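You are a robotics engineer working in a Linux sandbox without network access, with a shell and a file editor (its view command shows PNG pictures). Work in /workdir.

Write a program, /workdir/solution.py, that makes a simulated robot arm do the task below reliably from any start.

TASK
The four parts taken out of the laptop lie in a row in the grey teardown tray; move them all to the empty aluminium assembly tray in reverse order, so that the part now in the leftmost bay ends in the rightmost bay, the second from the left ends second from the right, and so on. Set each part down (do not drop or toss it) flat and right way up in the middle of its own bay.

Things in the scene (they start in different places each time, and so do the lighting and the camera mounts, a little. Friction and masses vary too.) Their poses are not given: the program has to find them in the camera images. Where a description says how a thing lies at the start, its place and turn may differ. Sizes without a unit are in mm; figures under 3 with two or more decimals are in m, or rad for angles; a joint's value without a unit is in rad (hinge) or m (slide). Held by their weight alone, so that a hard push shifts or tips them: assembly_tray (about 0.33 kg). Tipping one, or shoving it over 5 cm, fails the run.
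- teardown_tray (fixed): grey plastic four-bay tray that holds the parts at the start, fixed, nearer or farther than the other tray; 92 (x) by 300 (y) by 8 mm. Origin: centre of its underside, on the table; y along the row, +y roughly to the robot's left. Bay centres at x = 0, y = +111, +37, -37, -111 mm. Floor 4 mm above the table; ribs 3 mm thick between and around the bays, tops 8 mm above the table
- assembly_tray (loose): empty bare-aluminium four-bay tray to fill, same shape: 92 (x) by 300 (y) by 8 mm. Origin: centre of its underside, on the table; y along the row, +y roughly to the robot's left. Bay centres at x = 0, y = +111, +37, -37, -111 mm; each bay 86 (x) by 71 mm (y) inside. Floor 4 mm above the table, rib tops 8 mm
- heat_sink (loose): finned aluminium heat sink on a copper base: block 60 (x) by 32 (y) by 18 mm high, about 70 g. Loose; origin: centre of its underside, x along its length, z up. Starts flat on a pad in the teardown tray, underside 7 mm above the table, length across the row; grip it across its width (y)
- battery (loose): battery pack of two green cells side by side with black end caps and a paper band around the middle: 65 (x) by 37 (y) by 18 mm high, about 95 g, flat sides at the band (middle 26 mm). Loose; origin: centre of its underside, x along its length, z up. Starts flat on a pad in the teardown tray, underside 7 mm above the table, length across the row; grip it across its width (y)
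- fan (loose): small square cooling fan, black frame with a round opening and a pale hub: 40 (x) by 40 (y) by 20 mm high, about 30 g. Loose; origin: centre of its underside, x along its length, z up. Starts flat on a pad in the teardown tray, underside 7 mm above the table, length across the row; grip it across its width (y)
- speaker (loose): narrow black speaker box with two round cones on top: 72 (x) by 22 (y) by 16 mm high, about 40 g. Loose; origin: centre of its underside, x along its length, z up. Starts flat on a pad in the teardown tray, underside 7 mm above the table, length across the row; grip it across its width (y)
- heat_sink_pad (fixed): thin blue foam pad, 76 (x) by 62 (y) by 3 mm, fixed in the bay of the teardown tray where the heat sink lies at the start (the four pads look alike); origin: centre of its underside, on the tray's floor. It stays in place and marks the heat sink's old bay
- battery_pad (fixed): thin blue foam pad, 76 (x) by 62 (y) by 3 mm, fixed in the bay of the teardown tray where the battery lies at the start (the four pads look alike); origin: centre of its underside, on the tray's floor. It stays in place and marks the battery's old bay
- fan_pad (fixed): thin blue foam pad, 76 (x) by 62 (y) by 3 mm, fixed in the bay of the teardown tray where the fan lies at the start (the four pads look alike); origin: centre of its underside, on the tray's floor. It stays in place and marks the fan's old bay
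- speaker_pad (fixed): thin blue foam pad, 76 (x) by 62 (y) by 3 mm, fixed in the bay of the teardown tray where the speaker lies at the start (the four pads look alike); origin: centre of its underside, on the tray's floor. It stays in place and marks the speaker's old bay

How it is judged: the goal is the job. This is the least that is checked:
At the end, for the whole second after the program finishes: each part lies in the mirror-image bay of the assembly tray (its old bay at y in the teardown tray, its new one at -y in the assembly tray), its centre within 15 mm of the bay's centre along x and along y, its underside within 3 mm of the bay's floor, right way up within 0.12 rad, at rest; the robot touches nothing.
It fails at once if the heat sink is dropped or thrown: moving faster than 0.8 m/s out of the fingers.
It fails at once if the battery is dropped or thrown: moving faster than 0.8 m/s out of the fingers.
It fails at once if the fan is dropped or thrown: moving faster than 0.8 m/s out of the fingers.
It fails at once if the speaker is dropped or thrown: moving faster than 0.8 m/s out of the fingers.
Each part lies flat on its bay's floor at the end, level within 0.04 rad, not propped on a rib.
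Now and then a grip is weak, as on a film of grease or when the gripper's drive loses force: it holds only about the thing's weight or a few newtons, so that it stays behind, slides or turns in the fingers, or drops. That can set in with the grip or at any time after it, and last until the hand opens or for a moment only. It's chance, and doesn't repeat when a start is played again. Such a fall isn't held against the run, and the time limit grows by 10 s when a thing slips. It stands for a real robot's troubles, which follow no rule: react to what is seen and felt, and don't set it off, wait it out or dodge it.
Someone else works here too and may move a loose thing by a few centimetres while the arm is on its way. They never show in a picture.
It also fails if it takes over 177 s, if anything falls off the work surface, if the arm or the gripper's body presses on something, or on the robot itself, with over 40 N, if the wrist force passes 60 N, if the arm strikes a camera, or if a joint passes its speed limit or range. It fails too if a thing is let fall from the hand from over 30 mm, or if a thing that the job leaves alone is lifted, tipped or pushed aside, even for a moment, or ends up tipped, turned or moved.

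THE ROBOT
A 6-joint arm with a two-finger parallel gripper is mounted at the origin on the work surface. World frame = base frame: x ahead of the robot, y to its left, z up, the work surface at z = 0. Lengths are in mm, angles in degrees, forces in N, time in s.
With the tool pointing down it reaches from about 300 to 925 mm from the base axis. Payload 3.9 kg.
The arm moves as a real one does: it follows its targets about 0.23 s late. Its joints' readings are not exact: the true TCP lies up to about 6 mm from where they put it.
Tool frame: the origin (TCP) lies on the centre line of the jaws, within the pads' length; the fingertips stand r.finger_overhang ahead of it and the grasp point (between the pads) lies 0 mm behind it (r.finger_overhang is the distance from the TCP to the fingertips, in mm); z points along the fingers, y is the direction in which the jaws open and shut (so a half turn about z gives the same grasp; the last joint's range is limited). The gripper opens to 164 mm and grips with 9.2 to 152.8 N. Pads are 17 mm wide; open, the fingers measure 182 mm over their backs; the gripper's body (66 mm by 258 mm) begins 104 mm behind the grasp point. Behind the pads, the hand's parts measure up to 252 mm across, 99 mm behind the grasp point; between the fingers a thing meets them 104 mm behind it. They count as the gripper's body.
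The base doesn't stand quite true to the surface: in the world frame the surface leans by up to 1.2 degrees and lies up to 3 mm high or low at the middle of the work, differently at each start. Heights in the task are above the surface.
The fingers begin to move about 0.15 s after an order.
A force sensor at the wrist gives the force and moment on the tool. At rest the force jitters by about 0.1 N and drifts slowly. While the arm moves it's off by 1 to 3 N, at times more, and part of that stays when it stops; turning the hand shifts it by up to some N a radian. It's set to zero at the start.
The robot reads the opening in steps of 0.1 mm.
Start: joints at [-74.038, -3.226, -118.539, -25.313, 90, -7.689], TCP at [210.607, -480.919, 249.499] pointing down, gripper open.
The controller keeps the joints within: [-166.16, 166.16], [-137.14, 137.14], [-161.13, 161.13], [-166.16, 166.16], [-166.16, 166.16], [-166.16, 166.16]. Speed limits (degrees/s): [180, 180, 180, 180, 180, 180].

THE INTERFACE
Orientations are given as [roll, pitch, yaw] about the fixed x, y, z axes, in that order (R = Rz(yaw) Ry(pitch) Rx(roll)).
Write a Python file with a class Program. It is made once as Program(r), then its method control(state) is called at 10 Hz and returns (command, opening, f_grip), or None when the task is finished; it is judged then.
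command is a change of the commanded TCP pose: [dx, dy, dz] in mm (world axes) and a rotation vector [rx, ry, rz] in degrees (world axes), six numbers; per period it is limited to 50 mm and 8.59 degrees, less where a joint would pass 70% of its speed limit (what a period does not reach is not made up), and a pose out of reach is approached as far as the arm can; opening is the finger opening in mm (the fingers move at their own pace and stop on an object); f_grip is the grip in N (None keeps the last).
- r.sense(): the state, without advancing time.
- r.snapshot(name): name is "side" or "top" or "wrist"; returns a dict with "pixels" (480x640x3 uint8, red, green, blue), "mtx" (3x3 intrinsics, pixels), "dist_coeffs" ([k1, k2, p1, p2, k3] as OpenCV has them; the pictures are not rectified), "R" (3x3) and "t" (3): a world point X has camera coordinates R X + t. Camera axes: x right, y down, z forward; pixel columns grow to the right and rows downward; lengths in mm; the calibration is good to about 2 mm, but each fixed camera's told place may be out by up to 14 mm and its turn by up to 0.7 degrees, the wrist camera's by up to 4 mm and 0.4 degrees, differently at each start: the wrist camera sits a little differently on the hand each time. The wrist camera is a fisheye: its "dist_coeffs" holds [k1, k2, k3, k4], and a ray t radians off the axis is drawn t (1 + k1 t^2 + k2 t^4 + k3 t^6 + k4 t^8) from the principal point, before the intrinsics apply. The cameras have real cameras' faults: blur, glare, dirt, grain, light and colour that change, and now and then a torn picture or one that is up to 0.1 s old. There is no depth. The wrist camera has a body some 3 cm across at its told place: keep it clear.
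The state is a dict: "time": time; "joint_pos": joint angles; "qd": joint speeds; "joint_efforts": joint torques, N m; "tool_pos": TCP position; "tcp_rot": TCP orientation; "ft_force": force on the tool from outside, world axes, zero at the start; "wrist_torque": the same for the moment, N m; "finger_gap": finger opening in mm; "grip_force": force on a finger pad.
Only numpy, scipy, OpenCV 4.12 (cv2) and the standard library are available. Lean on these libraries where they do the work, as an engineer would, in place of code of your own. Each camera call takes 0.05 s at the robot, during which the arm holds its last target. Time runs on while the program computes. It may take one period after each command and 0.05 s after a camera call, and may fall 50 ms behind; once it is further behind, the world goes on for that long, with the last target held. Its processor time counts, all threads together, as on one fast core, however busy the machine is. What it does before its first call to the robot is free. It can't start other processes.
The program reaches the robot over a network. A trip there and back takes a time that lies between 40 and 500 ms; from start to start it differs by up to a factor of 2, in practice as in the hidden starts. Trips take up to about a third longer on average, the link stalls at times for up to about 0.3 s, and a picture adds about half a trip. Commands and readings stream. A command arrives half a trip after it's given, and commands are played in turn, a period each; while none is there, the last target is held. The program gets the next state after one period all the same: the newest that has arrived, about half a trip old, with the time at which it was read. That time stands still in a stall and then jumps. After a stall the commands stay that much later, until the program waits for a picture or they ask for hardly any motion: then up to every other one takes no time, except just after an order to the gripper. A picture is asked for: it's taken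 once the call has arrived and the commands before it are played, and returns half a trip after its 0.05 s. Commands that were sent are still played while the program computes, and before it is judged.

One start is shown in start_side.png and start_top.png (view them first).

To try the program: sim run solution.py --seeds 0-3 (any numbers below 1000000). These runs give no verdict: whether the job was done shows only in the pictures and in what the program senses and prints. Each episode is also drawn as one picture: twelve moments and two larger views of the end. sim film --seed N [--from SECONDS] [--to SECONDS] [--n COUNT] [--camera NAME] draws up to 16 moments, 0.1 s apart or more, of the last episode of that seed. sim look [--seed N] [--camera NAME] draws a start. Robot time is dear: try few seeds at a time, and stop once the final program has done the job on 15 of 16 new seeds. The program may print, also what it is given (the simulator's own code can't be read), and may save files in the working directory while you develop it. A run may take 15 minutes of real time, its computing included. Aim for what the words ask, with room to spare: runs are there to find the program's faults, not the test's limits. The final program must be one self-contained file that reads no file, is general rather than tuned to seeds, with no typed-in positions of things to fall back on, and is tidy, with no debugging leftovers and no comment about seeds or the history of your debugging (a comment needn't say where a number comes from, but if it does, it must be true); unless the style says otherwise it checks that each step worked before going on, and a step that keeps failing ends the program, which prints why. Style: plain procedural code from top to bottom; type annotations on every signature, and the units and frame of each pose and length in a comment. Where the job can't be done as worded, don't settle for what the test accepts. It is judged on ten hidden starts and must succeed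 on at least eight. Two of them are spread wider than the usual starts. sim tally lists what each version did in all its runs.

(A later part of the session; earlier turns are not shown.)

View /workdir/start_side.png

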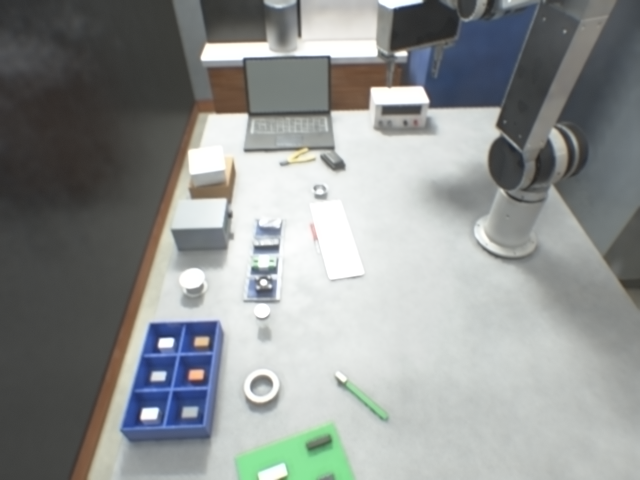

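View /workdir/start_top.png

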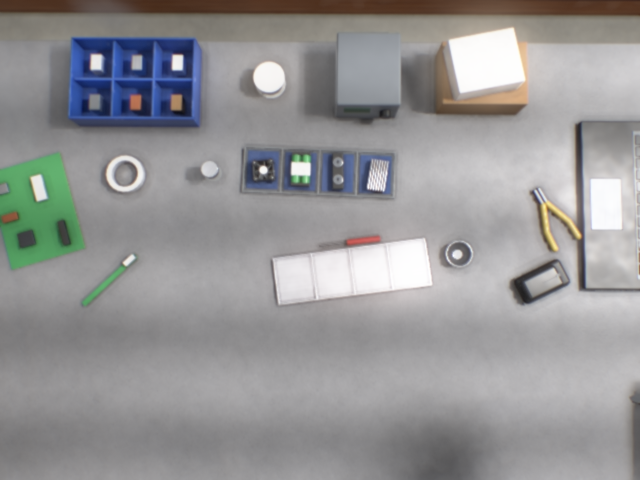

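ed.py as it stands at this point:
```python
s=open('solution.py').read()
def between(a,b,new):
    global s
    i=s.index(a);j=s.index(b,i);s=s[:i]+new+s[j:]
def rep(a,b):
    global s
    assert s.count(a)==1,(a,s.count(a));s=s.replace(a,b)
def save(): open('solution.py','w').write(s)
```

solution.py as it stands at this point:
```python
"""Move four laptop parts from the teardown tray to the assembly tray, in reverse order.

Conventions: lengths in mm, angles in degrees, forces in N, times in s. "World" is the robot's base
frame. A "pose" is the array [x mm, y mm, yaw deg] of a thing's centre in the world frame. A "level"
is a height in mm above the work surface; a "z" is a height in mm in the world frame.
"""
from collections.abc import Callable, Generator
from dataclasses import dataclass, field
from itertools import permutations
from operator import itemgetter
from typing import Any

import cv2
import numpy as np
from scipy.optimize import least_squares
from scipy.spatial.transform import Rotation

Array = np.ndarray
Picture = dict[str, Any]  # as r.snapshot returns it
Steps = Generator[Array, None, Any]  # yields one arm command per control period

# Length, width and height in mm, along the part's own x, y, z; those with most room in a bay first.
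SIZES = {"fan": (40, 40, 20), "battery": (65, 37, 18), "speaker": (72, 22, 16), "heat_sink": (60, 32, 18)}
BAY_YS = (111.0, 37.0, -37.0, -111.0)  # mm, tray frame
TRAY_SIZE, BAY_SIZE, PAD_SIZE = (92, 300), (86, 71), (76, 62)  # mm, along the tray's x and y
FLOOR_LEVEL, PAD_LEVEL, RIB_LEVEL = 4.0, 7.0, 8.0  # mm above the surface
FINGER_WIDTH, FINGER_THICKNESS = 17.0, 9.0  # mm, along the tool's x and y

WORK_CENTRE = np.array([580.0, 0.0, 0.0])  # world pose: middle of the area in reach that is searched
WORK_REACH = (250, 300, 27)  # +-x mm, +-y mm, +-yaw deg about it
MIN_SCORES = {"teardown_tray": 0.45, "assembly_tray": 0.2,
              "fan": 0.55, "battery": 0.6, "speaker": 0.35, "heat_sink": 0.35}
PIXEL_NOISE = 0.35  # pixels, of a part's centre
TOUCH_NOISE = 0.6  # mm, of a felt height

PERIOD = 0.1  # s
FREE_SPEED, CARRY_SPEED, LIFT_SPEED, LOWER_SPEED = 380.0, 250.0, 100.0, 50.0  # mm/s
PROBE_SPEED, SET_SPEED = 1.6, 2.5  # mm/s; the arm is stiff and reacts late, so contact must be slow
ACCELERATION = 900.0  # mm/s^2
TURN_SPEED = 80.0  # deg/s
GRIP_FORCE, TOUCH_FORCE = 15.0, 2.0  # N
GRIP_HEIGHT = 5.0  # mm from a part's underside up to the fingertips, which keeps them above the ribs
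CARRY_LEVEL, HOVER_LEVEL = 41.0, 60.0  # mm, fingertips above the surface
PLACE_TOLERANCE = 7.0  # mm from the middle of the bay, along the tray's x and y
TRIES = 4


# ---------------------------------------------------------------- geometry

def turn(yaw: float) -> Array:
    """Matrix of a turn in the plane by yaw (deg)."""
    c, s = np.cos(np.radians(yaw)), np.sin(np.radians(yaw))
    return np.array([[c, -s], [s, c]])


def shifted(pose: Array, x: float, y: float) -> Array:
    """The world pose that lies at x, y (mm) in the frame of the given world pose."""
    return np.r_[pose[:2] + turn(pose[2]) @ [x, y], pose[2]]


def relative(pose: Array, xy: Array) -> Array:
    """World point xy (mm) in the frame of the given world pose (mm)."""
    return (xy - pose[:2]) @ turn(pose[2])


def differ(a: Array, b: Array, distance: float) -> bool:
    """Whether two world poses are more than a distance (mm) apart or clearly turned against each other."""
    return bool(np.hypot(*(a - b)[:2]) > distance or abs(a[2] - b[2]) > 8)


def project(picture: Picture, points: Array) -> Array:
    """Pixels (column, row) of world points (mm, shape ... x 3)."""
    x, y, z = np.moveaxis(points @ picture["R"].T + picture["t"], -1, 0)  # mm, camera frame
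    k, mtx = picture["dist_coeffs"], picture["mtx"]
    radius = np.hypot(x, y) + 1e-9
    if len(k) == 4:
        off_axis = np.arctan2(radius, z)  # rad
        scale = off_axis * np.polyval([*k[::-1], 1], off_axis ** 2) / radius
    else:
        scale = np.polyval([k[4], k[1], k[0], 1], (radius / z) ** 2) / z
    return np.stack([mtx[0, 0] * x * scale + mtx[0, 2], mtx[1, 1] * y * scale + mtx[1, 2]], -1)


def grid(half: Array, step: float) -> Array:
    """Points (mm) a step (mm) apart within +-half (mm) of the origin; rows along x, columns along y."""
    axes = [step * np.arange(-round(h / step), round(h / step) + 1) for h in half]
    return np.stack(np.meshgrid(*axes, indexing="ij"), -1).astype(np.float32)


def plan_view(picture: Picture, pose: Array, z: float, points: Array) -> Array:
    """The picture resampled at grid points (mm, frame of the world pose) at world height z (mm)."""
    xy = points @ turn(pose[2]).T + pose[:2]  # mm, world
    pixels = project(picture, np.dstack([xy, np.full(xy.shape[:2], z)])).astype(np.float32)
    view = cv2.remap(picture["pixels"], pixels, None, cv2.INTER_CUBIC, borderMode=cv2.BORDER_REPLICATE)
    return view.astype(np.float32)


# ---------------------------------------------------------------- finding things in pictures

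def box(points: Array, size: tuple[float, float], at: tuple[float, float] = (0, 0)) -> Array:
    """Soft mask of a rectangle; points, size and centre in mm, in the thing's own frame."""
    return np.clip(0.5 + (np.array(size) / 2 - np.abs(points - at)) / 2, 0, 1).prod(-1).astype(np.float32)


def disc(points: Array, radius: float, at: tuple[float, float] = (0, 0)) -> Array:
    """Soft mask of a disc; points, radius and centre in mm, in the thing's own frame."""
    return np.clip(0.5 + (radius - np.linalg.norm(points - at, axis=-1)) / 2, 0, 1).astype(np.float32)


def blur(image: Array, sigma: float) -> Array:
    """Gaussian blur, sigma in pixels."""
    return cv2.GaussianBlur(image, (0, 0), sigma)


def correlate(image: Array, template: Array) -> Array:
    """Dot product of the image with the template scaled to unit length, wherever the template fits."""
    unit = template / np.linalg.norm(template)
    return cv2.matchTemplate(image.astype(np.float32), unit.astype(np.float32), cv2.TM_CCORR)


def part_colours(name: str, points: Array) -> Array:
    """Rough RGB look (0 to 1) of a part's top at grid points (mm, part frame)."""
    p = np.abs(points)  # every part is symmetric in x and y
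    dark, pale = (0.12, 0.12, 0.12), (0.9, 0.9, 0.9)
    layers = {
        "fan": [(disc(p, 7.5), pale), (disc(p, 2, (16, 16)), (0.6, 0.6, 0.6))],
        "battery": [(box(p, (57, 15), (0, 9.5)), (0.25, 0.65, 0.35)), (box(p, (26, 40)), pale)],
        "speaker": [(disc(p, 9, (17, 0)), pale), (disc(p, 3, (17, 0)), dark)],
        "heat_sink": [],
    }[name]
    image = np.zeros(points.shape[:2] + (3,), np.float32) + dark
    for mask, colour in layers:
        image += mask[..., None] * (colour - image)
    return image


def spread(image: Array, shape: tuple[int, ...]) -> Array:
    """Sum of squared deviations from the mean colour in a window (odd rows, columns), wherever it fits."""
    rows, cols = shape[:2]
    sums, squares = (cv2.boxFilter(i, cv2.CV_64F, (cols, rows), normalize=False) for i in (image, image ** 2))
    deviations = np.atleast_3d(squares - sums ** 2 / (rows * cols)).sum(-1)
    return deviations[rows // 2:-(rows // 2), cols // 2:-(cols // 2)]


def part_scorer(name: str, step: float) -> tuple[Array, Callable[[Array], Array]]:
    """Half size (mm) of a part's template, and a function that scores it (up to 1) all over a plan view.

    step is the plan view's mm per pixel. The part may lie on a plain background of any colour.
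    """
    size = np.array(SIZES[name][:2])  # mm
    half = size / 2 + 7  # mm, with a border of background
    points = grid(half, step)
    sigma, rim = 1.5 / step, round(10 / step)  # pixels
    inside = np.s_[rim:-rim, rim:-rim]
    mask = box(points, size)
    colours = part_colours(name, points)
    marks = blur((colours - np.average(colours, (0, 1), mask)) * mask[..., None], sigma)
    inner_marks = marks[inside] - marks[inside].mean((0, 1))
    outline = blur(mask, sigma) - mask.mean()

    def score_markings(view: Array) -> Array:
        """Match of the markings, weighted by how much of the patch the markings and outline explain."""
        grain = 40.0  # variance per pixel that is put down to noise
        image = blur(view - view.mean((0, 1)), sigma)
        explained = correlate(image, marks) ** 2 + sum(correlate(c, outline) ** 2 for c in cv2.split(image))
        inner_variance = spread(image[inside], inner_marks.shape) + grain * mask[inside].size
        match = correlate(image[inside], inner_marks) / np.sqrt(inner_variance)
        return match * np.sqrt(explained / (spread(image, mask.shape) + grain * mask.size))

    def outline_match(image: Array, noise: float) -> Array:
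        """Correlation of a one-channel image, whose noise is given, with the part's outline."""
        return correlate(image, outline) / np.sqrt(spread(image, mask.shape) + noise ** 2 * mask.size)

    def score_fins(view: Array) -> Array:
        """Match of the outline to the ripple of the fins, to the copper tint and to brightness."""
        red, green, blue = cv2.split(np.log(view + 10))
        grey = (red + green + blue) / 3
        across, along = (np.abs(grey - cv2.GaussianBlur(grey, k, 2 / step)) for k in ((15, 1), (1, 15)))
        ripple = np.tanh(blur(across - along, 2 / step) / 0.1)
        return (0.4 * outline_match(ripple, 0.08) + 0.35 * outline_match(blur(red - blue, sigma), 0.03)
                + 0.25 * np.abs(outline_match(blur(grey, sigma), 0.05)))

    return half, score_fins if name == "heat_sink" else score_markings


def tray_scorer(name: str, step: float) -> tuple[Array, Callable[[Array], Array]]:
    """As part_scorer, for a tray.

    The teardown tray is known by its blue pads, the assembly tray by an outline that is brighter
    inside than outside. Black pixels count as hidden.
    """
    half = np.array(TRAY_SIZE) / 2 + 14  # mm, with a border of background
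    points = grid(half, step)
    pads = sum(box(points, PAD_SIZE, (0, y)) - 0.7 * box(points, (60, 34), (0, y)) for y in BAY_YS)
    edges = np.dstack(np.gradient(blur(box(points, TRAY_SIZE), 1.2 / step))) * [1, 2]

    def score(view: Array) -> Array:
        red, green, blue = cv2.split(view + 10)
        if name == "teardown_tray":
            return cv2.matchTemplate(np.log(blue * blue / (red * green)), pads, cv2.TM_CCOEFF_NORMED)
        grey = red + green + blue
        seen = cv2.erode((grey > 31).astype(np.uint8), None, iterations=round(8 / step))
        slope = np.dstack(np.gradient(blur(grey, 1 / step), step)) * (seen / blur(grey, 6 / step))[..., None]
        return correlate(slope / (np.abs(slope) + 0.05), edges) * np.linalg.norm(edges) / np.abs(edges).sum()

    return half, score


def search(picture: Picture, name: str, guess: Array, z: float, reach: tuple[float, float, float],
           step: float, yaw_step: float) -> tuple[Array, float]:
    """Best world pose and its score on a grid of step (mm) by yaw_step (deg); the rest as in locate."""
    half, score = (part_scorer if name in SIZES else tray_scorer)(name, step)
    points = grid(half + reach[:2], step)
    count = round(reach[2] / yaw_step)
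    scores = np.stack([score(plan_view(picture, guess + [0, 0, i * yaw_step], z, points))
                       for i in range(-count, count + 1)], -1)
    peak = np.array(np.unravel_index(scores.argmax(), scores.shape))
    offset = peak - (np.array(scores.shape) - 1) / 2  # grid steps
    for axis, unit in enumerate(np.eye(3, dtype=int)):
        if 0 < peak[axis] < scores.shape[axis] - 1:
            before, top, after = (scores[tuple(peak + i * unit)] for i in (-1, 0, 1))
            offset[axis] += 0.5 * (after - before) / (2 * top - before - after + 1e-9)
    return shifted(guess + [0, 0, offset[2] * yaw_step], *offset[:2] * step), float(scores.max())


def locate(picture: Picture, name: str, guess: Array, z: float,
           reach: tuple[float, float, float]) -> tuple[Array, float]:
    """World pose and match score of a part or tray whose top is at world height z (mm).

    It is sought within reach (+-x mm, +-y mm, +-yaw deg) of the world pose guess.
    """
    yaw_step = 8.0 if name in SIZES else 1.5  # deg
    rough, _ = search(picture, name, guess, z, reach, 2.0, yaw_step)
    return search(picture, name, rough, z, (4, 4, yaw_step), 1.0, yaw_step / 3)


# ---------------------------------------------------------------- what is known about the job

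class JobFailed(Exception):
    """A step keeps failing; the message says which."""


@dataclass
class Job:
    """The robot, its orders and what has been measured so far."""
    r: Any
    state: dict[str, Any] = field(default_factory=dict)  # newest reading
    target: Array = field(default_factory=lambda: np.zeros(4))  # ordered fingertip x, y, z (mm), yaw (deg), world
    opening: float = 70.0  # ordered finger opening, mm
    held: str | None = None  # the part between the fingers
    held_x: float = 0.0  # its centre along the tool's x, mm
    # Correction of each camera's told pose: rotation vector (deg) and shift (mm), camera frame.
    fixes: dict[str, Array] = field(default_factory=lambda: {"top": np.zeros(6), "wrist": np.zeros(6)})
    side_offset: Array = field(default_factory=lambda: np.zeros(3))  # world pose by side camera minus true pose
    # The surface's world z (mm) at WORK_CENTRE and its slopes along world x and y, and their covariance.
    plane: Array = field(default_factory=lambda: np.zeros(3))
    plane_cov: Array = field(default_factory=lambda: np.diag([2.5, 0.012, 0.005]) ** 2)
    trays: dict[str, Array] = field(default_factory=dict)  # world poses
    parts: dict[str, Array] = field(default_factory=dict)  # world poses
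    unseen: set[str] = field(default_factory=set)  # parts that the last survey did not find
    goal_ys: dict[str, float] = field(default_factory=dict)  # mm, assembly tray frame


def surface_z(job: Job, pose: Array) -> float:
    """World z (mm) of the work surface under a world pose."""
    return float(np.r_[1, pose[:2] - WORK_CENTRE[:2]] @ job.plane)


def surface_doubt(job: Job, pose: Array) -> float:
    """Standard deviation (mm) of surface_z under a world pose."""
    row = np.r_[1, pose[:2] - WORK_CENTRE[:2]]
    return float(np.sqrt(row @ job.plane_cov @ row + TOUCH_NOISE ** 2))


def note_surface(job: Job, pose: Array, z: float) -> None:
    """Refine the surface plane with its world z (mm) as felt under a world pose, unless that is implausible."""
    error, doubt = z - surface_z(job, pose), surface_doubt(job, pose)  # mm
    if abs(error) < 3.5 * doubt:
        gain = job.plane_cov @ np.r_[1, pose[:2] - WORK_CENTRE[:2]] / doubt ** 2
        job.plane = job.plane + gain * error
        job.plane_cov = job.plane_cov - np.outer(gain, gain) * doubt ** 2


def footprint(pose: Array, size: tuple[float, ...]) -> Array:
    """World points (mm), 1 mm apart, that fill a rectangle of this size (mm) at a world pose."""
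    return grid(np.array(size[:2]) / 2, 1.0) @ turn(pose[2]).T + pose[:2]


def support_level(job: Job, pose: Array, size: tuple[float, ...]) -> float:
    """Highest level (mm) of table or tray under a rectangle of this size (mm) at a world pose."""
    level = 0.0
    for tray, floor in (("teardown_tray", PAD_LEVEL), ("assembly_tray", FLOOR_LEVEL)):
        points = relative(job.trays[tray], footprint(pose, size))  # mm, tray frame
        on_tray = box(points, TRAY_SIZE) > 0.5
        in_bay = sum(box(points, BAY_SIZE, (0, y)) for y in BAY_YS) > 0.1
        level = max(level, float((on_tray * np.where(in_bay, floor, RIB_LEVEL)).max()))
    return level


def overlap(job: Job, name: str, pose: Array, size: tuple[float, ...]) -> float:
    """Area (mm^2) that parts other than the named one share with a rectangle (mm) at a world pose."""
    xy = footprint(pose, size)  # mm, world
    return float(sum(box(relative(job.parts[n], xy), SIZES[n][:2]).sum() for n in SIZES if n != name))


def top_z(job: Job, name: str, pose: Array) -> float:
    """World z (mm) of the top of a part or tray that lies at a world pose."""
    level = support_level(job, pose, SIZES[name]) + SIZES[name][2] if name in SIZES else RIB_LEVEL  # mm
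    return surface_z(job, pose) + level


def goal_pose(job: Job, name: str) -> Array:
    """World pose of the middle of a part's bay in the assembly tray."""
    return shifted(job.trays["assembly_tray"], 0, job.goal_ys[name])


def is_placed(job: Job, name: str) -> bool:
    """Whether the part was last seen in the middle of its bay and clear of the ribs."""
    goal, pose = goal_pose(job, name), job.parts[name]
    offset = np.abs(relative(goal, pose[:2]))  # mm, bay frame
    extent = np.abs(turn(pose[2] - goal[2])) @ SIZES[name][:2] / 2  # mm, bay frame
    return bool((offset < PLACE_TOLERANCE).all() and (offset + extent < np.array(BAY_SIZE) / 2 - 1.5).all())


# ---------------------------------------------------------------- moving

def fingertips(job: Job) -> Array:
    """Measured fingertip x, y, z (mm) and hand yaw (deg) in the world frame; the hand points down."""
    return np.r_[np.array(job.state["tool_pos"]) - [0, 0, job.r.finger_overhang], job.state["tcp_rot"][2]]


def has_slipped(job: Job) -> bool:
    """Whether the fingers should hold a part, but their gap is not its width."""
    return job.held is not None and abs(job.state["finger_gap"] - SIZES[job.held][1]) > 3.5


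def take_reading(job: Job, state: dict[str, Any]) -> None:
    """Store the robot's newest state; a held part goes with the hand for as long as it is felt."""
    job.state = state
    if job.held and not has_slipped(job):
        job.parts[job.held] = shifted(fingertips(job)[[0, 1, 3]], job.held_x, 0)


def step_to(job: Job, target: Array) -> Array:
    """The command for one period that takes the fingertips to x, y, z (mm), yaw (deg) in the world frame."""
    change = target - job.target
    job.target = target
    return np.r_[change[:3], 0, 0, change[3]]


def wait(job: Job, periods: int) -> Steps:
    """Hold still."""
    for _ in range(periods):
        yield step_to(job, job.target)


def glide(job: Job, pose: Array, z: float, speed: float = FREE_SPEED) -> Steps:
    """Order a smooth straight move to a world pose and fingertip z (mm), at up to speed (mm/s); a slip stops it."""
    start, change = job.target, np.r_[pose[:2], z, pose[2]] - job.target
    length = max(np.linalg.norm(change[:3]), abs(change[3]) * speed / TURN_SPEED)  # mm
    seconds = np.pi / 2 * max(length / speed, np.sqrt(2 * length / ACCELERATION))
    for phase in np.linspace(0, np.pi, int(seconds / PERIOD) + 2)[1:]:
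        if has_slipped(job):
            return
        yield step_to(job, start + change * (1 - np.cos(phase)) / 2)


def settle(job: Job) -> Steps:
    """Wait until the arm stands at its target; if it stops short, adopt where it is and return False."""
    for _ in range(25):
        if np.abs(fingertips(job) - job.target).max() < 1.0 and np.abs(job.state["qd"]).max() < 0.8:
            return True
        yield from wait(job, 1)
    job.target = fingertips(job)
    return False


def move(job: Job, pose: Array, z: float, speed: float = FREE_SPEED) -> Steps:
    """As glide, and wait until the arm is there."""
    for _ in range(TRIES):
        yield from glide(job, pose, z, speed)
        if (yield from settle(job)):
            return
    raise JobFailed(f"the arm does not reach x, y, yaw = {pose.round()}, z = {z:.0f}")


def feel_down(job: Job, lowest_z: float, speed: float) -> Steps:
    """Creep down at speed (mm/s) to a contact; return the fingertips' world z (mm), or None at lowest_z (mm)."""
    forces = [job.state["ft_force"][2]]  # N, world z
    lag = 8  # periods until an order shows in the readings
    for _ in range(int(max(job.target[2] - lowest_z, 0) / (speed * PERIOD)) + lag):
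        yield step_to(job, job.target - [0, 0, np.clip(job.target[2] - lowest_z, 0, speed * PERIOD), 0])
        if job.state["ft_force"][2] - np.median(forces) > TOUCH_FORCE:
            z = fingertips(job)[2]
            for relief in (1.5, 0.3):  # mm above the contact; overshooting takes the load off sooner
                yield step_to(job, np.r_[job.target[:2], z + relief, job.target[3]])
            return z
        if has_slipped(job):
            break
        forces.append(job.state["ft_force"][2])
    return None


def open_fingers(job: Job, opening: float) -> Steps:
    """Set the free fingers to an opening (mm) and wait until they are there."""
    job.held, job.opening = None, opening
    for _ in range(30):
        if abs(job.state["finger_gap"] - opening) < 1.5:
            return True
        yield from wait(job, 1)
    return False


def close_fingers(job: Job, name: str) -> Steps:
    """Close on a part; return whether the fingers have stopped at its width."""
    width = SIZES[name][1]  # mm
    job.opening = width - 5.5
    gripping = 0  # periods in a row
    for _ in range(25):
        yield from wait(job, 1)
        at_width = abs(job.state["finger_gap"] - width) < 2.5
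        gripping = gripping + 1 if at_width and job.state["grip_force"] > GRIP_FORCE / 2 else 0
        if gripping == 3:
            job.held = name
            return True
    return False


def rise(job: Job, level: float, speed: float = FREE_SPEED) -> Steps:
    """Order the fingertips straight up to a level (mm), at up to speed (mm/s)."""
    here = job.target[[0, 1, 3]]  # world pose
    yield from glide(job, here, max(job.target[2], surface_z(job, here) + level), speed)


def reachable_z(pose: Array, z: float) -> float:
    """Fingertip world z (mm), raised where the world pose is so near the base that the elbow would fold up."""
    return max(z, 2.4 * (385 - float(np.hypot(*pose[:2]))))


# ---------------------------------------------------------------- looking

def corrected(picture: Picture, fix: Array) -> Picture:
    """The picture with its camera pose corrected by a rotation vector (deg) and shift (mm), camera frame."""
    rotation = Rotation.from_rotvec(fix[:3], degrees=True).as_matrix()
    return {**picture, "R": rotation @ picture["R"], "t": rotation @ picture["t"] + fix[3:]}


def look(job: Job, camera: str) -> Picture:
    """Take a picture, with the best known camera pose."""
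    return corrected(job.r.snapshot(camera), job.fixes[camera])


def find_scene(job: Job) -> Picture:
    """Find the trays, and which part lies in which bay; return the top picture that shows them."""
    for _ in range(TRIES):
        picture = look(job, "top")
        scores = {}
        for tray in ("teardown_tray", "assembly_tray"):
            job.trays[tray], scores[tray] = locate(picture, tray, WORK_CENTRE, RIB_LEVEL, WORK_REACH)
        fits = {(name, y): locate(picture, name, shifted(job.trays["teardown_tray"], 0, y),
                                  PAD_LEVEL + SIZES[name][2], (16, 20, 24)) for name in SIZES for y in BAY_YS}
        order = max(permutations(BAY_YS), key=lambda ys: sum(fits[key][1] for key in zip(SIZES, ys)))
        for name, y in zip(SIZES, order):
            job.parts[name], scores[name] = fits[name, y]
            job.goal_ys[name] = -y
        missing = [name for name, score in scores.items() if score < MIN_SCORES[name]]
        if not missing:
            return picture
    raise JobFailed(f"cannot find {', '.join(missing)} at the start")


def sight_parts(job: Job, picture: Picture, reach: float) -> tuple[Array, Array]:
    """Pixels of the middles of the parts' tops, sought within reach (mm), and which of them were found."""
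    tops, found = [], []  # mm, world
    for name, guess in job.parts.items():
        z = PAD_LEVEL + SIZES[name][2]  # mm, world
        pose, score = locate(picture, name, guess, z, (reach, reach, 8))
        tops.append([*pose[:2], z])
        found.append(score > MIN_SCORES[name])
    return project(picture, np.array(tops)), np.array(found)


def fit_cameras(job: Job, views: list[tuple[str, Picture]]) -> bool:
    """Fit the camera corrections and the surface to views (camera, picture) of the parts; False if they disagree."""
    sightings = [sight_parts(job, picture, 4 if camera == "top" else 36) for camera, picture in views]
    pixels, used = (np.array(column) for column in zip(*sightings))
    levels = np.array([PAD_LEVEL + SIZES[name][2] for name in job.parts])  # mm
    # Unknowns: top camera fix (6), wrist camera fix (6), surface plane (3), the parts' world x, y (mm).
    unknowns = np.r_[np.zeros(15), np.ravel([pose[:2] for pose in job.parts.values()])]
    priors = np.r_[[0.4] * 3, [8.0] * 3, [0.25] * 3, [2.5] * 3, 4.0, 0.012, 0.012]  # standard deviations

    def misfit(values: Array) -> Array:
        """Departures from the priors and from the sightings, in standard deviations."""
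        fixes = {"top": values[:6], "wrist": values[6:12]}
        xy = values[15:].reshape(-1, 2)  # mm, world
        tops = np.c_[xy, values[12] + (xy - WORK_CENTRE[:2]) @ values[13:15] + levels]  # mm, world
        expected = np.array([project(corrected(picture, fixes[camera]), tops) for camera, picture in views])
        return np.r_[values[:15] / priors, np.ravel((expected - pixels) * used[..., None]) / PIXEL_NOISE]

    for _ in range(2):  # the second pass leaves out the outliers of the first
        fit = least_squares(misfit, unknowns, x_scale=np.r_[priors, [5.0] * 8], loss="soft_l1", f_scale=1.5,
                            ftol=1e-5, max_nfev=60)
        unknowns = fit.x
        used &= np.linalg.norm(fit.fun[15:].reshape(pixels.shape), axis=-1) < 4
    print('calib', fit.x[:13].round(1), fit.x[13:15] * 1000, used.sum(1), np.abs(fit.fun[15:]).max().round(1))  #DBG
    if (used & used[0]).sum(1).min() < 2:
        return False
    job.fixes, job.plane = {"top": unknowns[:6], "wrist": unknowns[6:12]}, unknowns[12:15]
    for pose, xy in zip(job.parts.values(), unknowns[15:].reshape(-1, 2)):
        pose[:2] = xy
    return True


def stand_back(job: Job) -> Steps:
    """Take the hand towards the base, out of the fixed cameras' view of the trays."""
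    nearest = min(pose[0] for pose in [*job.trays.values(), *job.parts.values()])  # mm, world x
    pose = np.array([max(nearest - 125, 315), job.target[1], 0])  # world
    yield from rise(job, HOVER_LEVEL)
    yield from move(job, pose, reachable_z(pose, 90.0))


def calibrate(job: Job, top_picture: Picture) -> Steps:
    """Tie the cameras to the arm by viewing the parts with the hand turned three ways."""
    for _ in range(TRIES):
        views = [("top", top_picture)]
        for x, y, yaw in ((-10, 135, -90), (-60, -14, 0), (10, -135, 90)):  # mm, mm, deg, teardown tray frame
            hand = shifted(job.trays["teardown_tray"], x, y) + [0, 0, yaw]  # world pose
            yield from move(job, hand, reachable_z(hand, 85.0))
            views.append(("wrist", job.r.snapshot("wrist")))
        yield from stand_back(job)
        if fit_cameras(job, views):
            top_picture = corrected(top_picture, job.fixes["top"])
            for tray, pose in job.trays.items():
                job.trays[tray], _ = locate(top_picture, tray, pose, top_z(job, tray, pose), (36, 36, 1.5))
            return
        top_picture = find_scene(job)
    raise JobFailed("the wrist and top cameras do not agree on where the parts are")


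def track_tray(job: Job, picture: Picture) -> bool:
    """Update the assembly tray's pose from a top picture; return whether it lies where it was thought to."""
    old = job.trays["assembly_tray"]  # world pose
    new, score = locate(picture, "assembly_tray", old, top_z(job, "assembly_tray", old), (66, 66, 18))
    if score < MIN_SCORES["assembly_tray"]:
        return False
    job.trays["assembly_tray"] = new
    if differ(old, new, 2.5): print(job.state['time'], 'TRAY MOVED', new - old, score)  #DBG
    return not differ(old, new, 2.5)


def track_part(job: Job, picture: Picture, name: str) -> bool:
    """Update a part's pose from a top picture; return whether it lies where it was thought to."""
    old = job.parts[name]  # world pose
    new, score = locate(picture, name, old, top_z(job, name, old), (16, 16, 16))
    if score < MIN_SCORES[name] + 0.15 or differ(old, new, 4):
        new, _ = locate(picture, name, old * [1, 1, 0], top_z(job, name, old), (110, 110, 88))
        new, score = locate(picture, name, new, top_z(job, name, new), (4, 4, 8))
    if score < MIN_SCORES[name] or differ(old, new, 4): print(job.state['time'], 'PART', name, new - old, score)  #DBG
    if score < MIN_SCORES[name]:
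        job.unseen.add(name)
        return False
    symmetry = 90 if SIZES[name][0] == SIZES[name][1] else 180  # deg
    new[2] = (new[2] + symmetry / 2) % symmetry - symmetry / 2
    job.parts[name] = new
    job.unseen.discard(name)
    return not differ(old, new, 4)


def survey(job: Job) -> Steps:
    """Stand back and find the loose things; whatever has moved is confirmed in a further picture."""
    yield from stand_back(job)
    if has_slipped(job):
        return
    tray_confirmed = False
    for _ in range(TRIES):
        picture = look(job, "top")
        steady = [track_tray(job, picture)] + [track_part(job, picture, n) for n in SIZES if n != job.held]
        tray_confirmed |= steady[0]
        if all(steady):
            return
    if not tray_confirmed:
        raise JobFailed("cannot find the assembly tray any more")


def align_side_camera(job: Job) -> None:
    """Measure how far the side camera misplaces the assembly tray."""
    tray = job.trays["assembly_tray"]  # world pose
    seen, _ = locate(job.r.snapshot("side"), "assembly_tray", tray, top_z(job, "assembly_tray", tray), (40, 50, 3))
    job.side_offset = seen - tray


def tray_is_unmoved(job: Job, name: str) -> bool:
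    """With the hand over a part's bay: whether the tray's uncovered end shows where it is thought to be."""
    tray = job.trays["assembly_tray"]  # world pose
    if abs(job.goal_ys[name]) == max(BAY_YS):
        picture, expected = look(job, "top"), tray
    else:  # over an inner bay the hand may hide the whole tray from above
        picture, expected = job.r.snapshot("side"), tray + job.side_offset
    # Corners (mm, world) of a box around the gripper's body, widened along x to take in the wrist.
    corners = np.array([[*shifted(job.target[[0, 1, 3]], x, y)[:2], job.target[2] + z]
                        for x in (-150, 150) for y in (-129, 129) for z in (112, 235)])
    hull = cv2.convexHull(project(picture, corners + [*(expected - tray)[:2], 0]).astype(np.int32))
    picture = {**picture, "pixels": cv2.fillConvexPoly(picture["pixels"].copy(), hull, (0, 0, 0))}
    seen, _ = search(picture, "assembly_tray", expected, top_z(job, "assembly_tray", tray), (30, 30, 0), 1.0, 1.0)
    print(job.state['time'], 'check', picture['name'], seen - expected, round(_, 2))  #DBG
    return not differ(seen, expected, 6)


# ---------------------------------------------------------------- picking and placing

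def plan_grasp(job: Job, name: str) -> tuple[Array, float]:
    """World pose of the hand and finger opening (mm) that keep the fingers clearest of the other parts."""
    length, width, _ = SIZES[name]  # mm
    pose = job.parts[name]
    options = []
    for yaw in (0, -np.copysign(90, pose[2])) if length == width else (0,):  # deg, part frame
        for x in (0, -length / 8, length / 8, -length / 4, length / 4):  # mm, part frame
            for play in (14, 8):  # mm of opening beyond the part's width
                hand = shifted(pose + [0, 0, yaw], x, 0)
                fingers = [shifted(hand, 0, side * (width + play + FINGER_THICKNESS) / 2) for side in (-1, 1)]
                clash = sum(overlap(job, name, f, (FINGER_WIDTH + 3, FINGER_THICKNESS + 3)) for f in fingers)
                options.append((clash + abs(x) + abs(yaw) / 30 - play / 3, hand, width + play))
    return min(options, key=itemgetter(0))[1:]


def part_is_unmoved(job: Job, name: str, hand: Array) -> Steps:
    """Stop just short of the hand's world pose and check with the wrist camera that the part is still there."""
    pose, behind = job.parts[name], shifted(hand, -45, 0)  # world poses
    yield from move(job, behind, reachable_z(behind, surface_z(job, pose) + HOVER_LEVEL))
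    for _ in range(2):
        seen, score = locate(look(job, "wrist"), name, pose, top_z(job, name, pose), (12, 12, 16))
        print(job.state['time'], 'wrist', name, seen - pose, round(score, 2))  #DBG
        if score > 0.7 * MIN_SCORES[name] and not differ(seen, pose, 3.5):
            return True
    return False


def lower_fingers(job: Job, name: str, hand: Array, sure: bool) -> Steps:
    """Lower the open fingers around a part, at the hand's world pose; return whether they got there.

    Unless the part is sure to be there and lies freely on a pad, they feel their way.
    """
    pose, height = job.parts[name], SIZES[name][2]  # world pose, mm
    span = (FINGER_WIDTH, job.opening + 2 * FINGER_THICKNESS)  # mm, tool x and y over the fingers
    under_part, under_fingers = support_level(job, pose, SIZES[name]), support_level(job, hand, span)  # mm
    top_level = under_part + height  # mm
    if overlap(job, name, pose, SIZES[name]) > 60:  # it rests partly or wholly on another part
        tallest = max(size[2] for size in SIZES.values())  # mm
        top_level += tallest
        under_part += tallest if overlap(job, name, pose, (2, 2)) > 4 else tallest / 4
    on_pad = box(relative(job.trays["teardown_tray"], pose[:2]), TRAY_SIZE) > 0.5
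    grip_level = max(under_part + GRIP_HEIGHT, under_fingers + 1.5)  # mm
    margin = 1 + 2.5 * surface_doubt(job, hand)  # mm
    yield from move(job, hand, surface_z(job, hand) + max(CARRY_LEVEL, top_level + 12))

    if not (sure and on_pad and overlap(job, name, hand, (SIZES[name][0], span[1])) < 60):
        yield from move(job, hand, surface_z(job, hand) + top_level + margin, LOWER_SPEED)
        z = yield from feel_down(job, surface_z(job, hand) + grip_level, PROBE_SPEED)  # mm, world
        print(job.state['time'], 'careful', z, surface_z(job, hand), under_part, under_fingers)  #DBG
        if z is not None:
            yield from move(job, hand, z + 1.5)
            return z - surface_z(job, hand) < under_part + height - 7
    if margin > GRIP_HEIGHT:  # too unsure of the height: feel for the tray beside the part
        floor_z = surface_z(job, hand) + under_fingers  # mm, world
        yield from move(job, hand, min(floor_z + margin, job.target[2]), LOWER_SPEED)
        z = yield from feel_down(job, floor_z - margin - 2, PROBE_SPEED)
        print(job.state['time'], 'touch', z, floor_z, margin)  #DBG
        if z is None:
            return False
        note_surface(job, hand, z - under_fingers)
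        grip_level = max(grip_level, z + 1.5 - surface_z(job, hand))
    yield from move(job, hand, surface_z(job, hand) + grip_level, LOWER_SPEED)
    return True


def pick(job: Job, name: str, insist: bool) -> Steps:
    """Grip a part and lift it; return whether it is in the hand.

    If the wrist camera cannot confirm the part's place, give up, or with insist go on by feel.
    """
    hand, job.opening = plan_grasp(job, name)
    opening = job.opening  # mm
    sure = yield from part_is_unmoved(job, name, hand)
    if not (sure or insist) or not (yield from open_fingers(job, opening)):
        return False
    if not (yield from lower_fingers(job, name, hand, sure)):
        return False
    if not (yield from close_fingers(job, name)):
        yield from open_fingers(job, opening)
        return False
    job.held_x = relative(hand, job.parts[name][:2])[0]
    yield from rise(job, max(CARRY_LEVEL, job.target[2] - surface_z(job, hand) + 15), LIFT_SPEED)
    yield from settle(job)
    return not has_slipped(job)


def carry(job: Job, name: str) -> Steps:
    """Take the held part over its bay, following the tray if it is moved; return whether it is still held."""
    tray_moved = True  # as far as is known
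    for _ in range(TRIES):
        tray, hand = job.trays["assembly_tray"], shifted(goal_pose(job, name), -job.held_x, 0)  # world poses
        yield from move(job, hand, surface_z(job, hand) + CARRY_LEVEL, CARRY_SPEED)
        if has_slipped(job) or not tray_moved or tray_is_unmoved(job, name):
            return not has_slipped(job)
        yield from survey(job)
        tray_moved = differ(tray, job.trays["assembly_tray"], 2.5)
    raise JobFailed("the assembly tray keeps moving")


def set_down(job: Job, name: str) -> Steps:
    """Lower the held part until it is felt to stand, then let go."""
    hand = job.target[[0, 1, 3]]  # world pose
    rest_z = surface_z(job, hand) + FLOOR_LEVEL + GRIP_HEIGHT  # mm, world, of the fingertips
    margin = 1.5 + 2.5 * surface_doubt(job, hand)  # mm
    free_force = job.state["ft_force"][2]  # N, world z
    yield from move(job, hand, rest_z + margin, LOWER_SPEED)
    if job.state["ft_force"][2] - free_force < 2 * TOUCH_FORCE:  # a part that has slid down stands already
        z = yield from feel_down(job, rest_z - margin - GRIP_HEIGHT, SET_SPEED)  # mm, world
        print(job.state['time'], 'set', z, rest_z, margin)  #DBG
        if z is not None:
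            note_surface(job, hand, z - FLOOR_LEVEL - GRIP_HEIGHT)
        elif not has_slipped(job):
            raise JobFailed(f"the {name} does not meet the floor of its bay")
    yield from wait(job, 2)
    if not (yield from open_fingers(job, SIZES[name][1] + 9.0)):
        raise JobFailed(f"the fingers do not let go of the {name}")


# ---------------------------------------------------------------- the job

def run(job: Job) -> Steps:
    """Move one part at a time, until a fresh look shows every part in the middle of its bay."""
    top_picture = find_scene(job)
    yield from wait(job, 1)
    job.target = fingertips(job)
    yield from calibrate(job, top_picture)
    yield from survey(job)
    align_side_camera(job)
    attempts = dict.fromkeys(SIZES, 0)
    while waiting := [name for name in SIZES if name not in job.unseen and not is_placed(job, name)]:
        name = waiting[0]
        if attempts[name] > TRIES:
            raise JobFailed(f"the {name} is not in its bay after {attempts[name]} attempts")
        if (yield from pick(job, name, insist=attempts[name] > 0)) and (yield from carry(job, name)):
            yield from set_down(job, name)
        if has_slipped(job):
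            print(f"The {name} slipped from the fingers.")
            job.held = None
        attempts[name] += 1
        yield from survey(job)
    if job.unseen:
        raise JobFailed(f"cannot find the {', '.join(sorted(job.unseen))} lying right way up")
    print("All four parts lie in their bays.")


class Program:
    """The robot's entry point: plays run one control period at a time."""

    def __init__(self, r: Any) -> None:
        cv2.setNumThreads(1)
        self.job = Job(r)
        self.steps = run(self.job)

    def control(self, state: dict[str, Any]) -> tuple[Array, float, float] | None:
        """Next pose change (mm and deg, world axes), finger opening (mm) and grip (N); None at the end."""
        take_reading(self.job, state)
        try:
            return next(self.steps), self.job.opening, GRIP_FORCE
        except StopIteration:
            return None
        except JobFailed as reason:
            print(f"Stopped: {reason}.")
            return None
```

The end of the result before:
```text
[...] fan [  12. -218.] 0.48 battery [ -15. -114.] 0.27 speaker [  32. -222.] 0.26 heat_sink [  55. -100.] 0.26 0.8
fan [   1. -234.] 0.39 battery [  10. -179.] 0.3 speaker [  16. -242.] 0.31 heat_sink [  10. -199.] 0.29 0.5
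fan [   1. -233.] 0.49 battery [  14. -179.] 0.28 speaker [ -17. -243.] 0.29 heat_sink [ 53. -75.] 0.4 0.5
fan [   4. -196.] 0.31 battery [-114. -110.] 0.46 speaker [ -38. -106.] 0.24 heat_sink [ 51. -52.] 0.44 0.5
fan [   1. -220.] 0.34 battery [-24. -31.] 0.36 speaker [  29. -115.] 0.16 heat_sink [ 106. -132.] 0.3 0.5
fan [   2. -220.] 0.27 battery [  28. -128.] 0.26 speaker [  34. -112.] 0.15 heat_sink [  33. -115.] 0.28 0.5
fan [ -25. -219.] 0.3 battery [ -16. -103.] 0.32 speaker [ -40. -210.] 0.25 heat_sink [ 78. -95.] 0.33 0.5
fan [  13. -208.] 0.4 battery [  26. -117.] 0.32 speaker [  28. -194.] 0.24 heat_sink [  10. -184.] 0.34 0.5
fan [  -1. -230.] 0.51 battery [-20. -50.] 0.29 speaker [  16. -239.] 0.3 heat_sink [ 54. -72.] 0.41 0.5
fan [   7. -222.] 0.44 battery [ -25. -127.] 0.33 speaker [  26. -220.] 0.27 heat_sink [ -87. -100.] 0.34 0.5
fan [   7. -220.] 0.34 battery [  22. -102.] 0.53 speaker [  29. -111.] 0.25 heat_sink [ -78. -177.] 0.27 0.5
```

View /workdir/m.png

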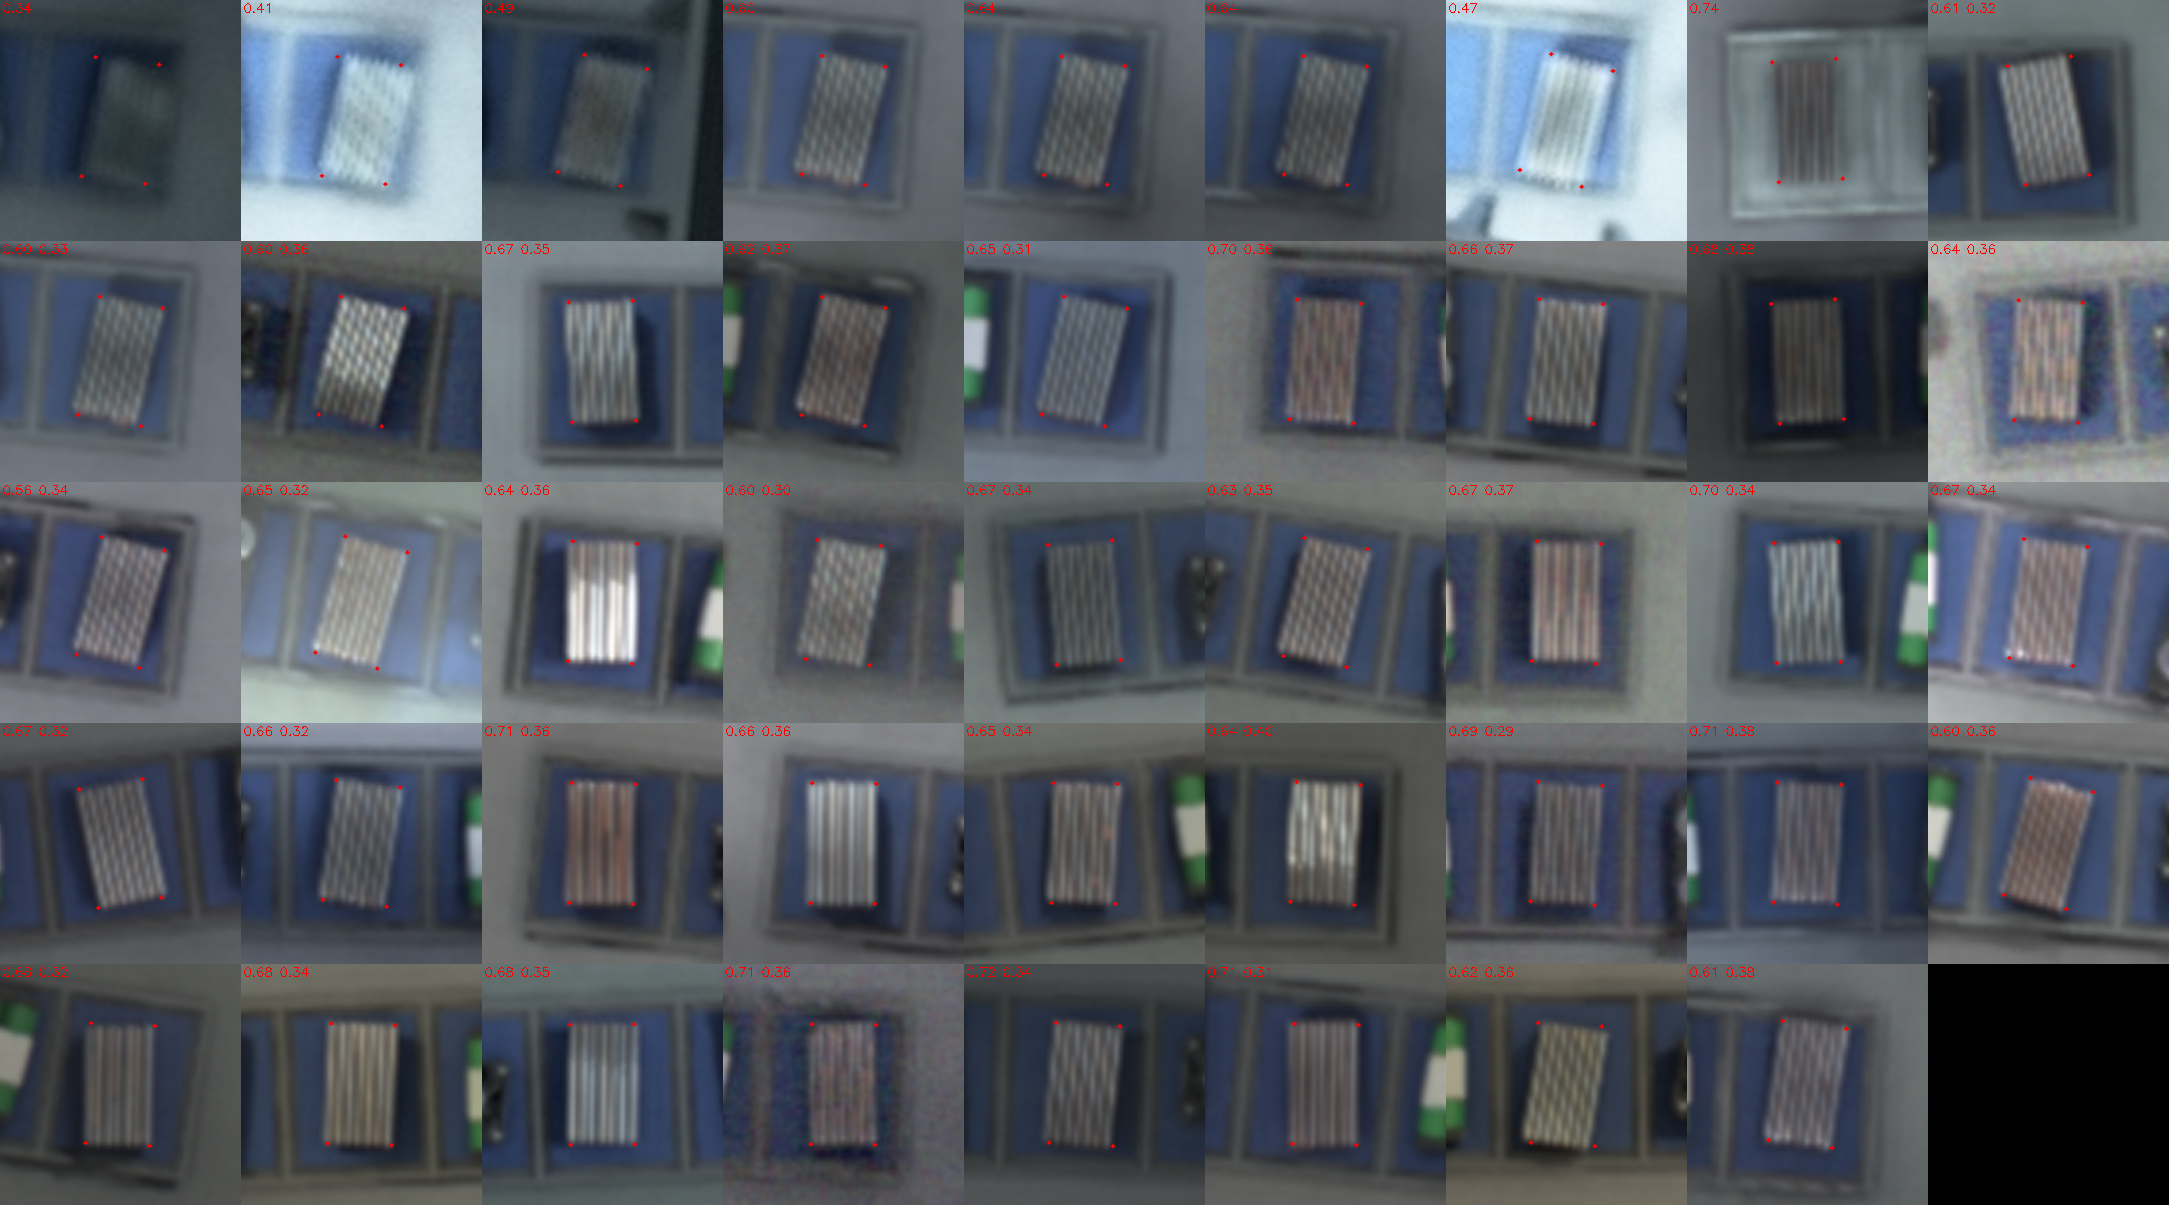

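```bash
cd /workdir; python3 - <<'E'
from ed import *
rep('''        return (0.4 * outline_match(ripple, 0.08) + 0.35 * outline_match(blur(red - blue, sigma), 0.03)''','''        copper = red - blue - 3 * np.maximum(red - green - 0.35, 0)  # reddish, but not bright red
        return (0.4 * outline_match(ripple, 0.08) + 0.35 * outline_match(blur(copper, sigma), 0.03)''')
rep('"heat_sink": 0.35}','"heat_sink": 0.42}')
rep('''PIXEL_NOISE = 0.35  # pixels, of a part's centre''','''PIXEL_NOISE = {"fan": 0.3, "battery": 0.35, "speaker": 0.35, "heat_sink": 1.0}  # pixels, of a part's centre''')
rep('''* used[..., None]) / PIXEL_NOISE]''','''* (used / noise)[..., None])]''')
rep('''    # Unknowns: top''','''    noise = np.array([PIXEL_NOISE[name] for name in job.parts])  # pixels
    # Unknowns: top''')
save()
E
cat solution.py wrap.py > dev.py; sim run dev.py --seeds 2-5
```

```text
seed 2: ran (136.37 s, 8.01 s of it while the program computed)
  peaks (forces smoothed over 0.04 s; joint_speed as a share of its limit): {'wrist_N': 13.68, 'joint_speed': 0.51}
  printed:
    ID 04184
    calib [ 0.2  0.1  0.3  0.4 -4.6 -0.2 -0.1 -0.   0.1  1.4  2.1  1.  -1.5] [2.31 4.04] [4 4 4 4] 1.8
    22.7583 wrist fan [-0.85  0.12  0.5 ] 0.82
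    30.5417 touch 10.316127004495979 6.8732216022513155 8.572716310272883
    36.3333 check top [-0.19  1.39  0.  ] 0.19
    41.975 set 10.670204793591637 9.615799793159528 6.917980499726415
    49.0333 wrist battery [ 0.73 -0.05 -0.13] 0.94
    58.525 check top [-0.27 -1.34  0.  ] 0.23
    61.8 set 16.327103141014426 11.706688455505784 5.040358874411093
    68.8417 wrist speaker [ 0.27 -0.27 -0.83] 0.53
    The speaker slipped from the fingers.
    80.0667 wrist speaker [ 0.26 -0.3  -0.47] 0.56
    88.725 check side [ 20.65 -27.67   0.  ] 0.06
    100.7 set 12.583471637456249 14.116706281939496 3.3512507059130083
    107.1583 wrist heat_sink [-0.39 -3.47  0.23] 0.42
    115.4583 check side [ -3.1  -25.76   0.  ] 0.07
    127.0167 set 11.714419142899995 12.291040405730469 3.2583032157897778
    131.0583 PART heat_sink [ -5.18 101.21  -2.65] 0.3288054131428464
    131.0583 PART heat_sink [ -4.86 100.6   -1.31] 0.33931927642438325
    131.0583 PART heat_sink [ 1.12 -2.54  7.56] 0.34446938668073174
    131.0583 PART heat_sink [ -4.88 101.61  -1.28] 0.3504770673902725
    Stopped: cannot find the heat_sink lying right way up.
    final fan[0.5 1.  1.3] battery[1.7 0.5 0.1] speaker[ 0.6 -1.1  1. ] heat_sink[ 0.9 -0.1 -0. ]
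seed 3: ran (98.33 s, 5.96 s of it while the program computed)
  peaks (forces smoothed over 0.04 s; joint_speed as a share of its limit): {'wrist_N': 16.34, 'joint_speed': 0.49}
  printed:
    ID 29065
    calib [-0.   0.3  0.2  6.4  0.5  0.3 -0.1 -0.  -0.  -0.3 -0.5 -0.2  0.2] [0.34 8.5 ] [4 4 4 4] 1.5
    19.75 wrist fan [ 0.19 -0.28 -1.33] 0.77
    27.025 touch 10.561254104226268 7.428338967301109 8.114043213827816
    32.1167 check top [-0.19  0.29  0.  ] 0.22
    39.1 set 8.732511619978762 11.913637257131812 7.543191398835423
    44.7083 wrist battery [ 0.12 -0.18 -0.1 ] 0.95
    51.975 check side [-0.06 -0.51  0.  ] 0.08
    56.4417 set 7.9618286993200975 8.4186214375481 3.756390203541308
    62.2083 wrist speaker [-0.06 -0.38 -0.35] 0.69
    69.6083 check side [-0.13 -0.85  0.  ] 0.07
    74.075 set 7.338268552295357 7.580360147718908 3.7231124164216296
    79.8417 wrist heat_sink [-0.07 -1.67  1.17] 0.51
    87.7167 check top [0.07 0.22 0.  ] 0.18
    92.075 set 6.943050220748429 6.810942951260385 3.727457130684068
    95.1833 PART heat_sink [-4.07 -1.72  1.72] 0.5216414660976995
    All four parts lie in their bays.
    final fan[-0.7 -0.3 -0.9] battery[-0.7  1.   0.6] speaker[-1.3 -0.2  0.1] heat_sink[-3.  -2.7  0.6]
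seed 4: ran (100.27 s, 5.38 s of it while the program computed)
  peaks (forces smoothed over 0.04 s; joint_speed as a share of its limit): {'wrist_N': 18.81, 'joint_speed': 0.48}
  printed:
    ID 42450
    calib [-0.3  0.   0.6  0.7  5.6  6.4  0.1 -0.  -0.2 -0.1 -0.5 -0.1 -1.4] [0.78 6.4 ] [4 3 4 4] 0.8
    20.6167 wrist fan [ 0.1  -0.45  0.6 ] 0.83
    25.55 touch 13.004417805176217 6.457765903835023 7.431194609907799
    30.1333 check side [-26.86   5.35   0.  ] 0.15
    40.9083 set 13.600458856655088 13.246896061374176 5.755614535975391
    46.5167 wrist battery [ 0.98 -1.09  0.25] 0.96
    53.5417 check side [1.15 3.32 0.  ] 0.13
    58.6667 set 12.492963778673989 13.996798059678138 3.747267052492185
    64.4417 wrist speaker [0.29 0.49 1.36] 0.53
    72.0917 check top [-0.19 -1.21  0.  ] 0.25
    76.05 set 14.441287628288809 12.793325366535807 3.7198876850305185
    79.4333 PART speaker [-3.28  2.6  -0.49] 0.7495018597482159
    82.4333 wrist heat_sink [ 2.55  0.87 -1.48] 0.59
    90.1667 check top [0.06 1.35 0.  ] 0.23
    94.8167 set 12.652032020425882 13.142168883416534 3.719051994929305
    All four parts lie in their bays.
    final fan[-2.4  0.9  1.2] battery[-0.5  0.8  0.3] speaker[-2.8  1.8 -0.2] heat_sink[-2.2 -1.9 -3.3]
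seed 5: stopped at 177.01 s: out of time (177.01 s, 8.57 s of it while the program computed)
  peaks (forces smoothed over 0.04 s; joint_speed as a share of its limit): {'wrist_N': 18.14, 'joint_speed': 0.51}
  printed:
    ID 01368
    calib [-0.1  0.1  0.5  2.   1.7  3.7  0.1  0.   0.   1.1 -2.6 -0.6 -0.5] [-0.08  2.17] [4 3 4 4] 1.0
    22.725 wrist fan [-0.89 -0.08 -0.67] 0.72
    29.8167 touch 11.12719961467186 7.790804655341556 7.774104273001965
    34.6917 check top [-0.31 -0.43  0.  ] 0.17
    40.8083 set 10.362402930470015 11.248553791870501 6.749034662561223
    46.95 wrist battery [1.15 0.41 1.44] 0.79
    55.1333 check side [0.15 0.87 0.  ] 0.13
    58.25 set 15.152992867927864 11.160187220027957 4.048768023360013
    64.3167 wrist speaker [ 1.21 -1.26  1.28] 0.4
    71.625 check side [0.11 0.94 0.  ] 0.2
    75.4083 set 12.63111569617989 10.796801257517345 3.667895323612805
    81.6833 wrist heat_sink [3.32 2.2  2.37] 0.52
    81.6833 wrist heat_sink [3.28 2.17 1.04] 0.53
    88.2167 wrist heat_sink [3.36 2.35 0.78] 0.53
    88.2167 wrist heat_sink [3.29 2.2  0.6 ] 0.54
    103.1667 careful None 1.3599038126281402 7.0 7.0
    112.425 wrist heat_sink [3.1  2.21 1.21] 0.52
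    112.425 wrist heat_sink [2.96 2.01 1.75] 0.51
    127.1833 careful None 1.3589524747614123 7.0 7.0
    132.5917 check top [ 0.01 -0.01  0.  ] 0.24
    135.95 set 16.737732355295858 12.903605637451376 4.149710716722968
    139.1833 PART heat_sink [ -6.2  -60.67  89.47] 0.5155283266087514
    143.4333 wrist heat_sink [-2.14  1.79  0.64] 0.48
    157.1333 careful None 3.548288074653827 28.0 8.0
    166.6333 wrist heat_sink [-2.83  1.87  3.39] 0.48
seed 2 drawn, picture: /workdir/pics/film_6_2.png
seed 3 drawn, picture: /workdir/pics/film_6_3.png
seed 4 drawn, picture: /workdir/pics/film_6_4.png
seed 5 drawn, picture: /workdir/pics/film_6_5.png
4 run
```

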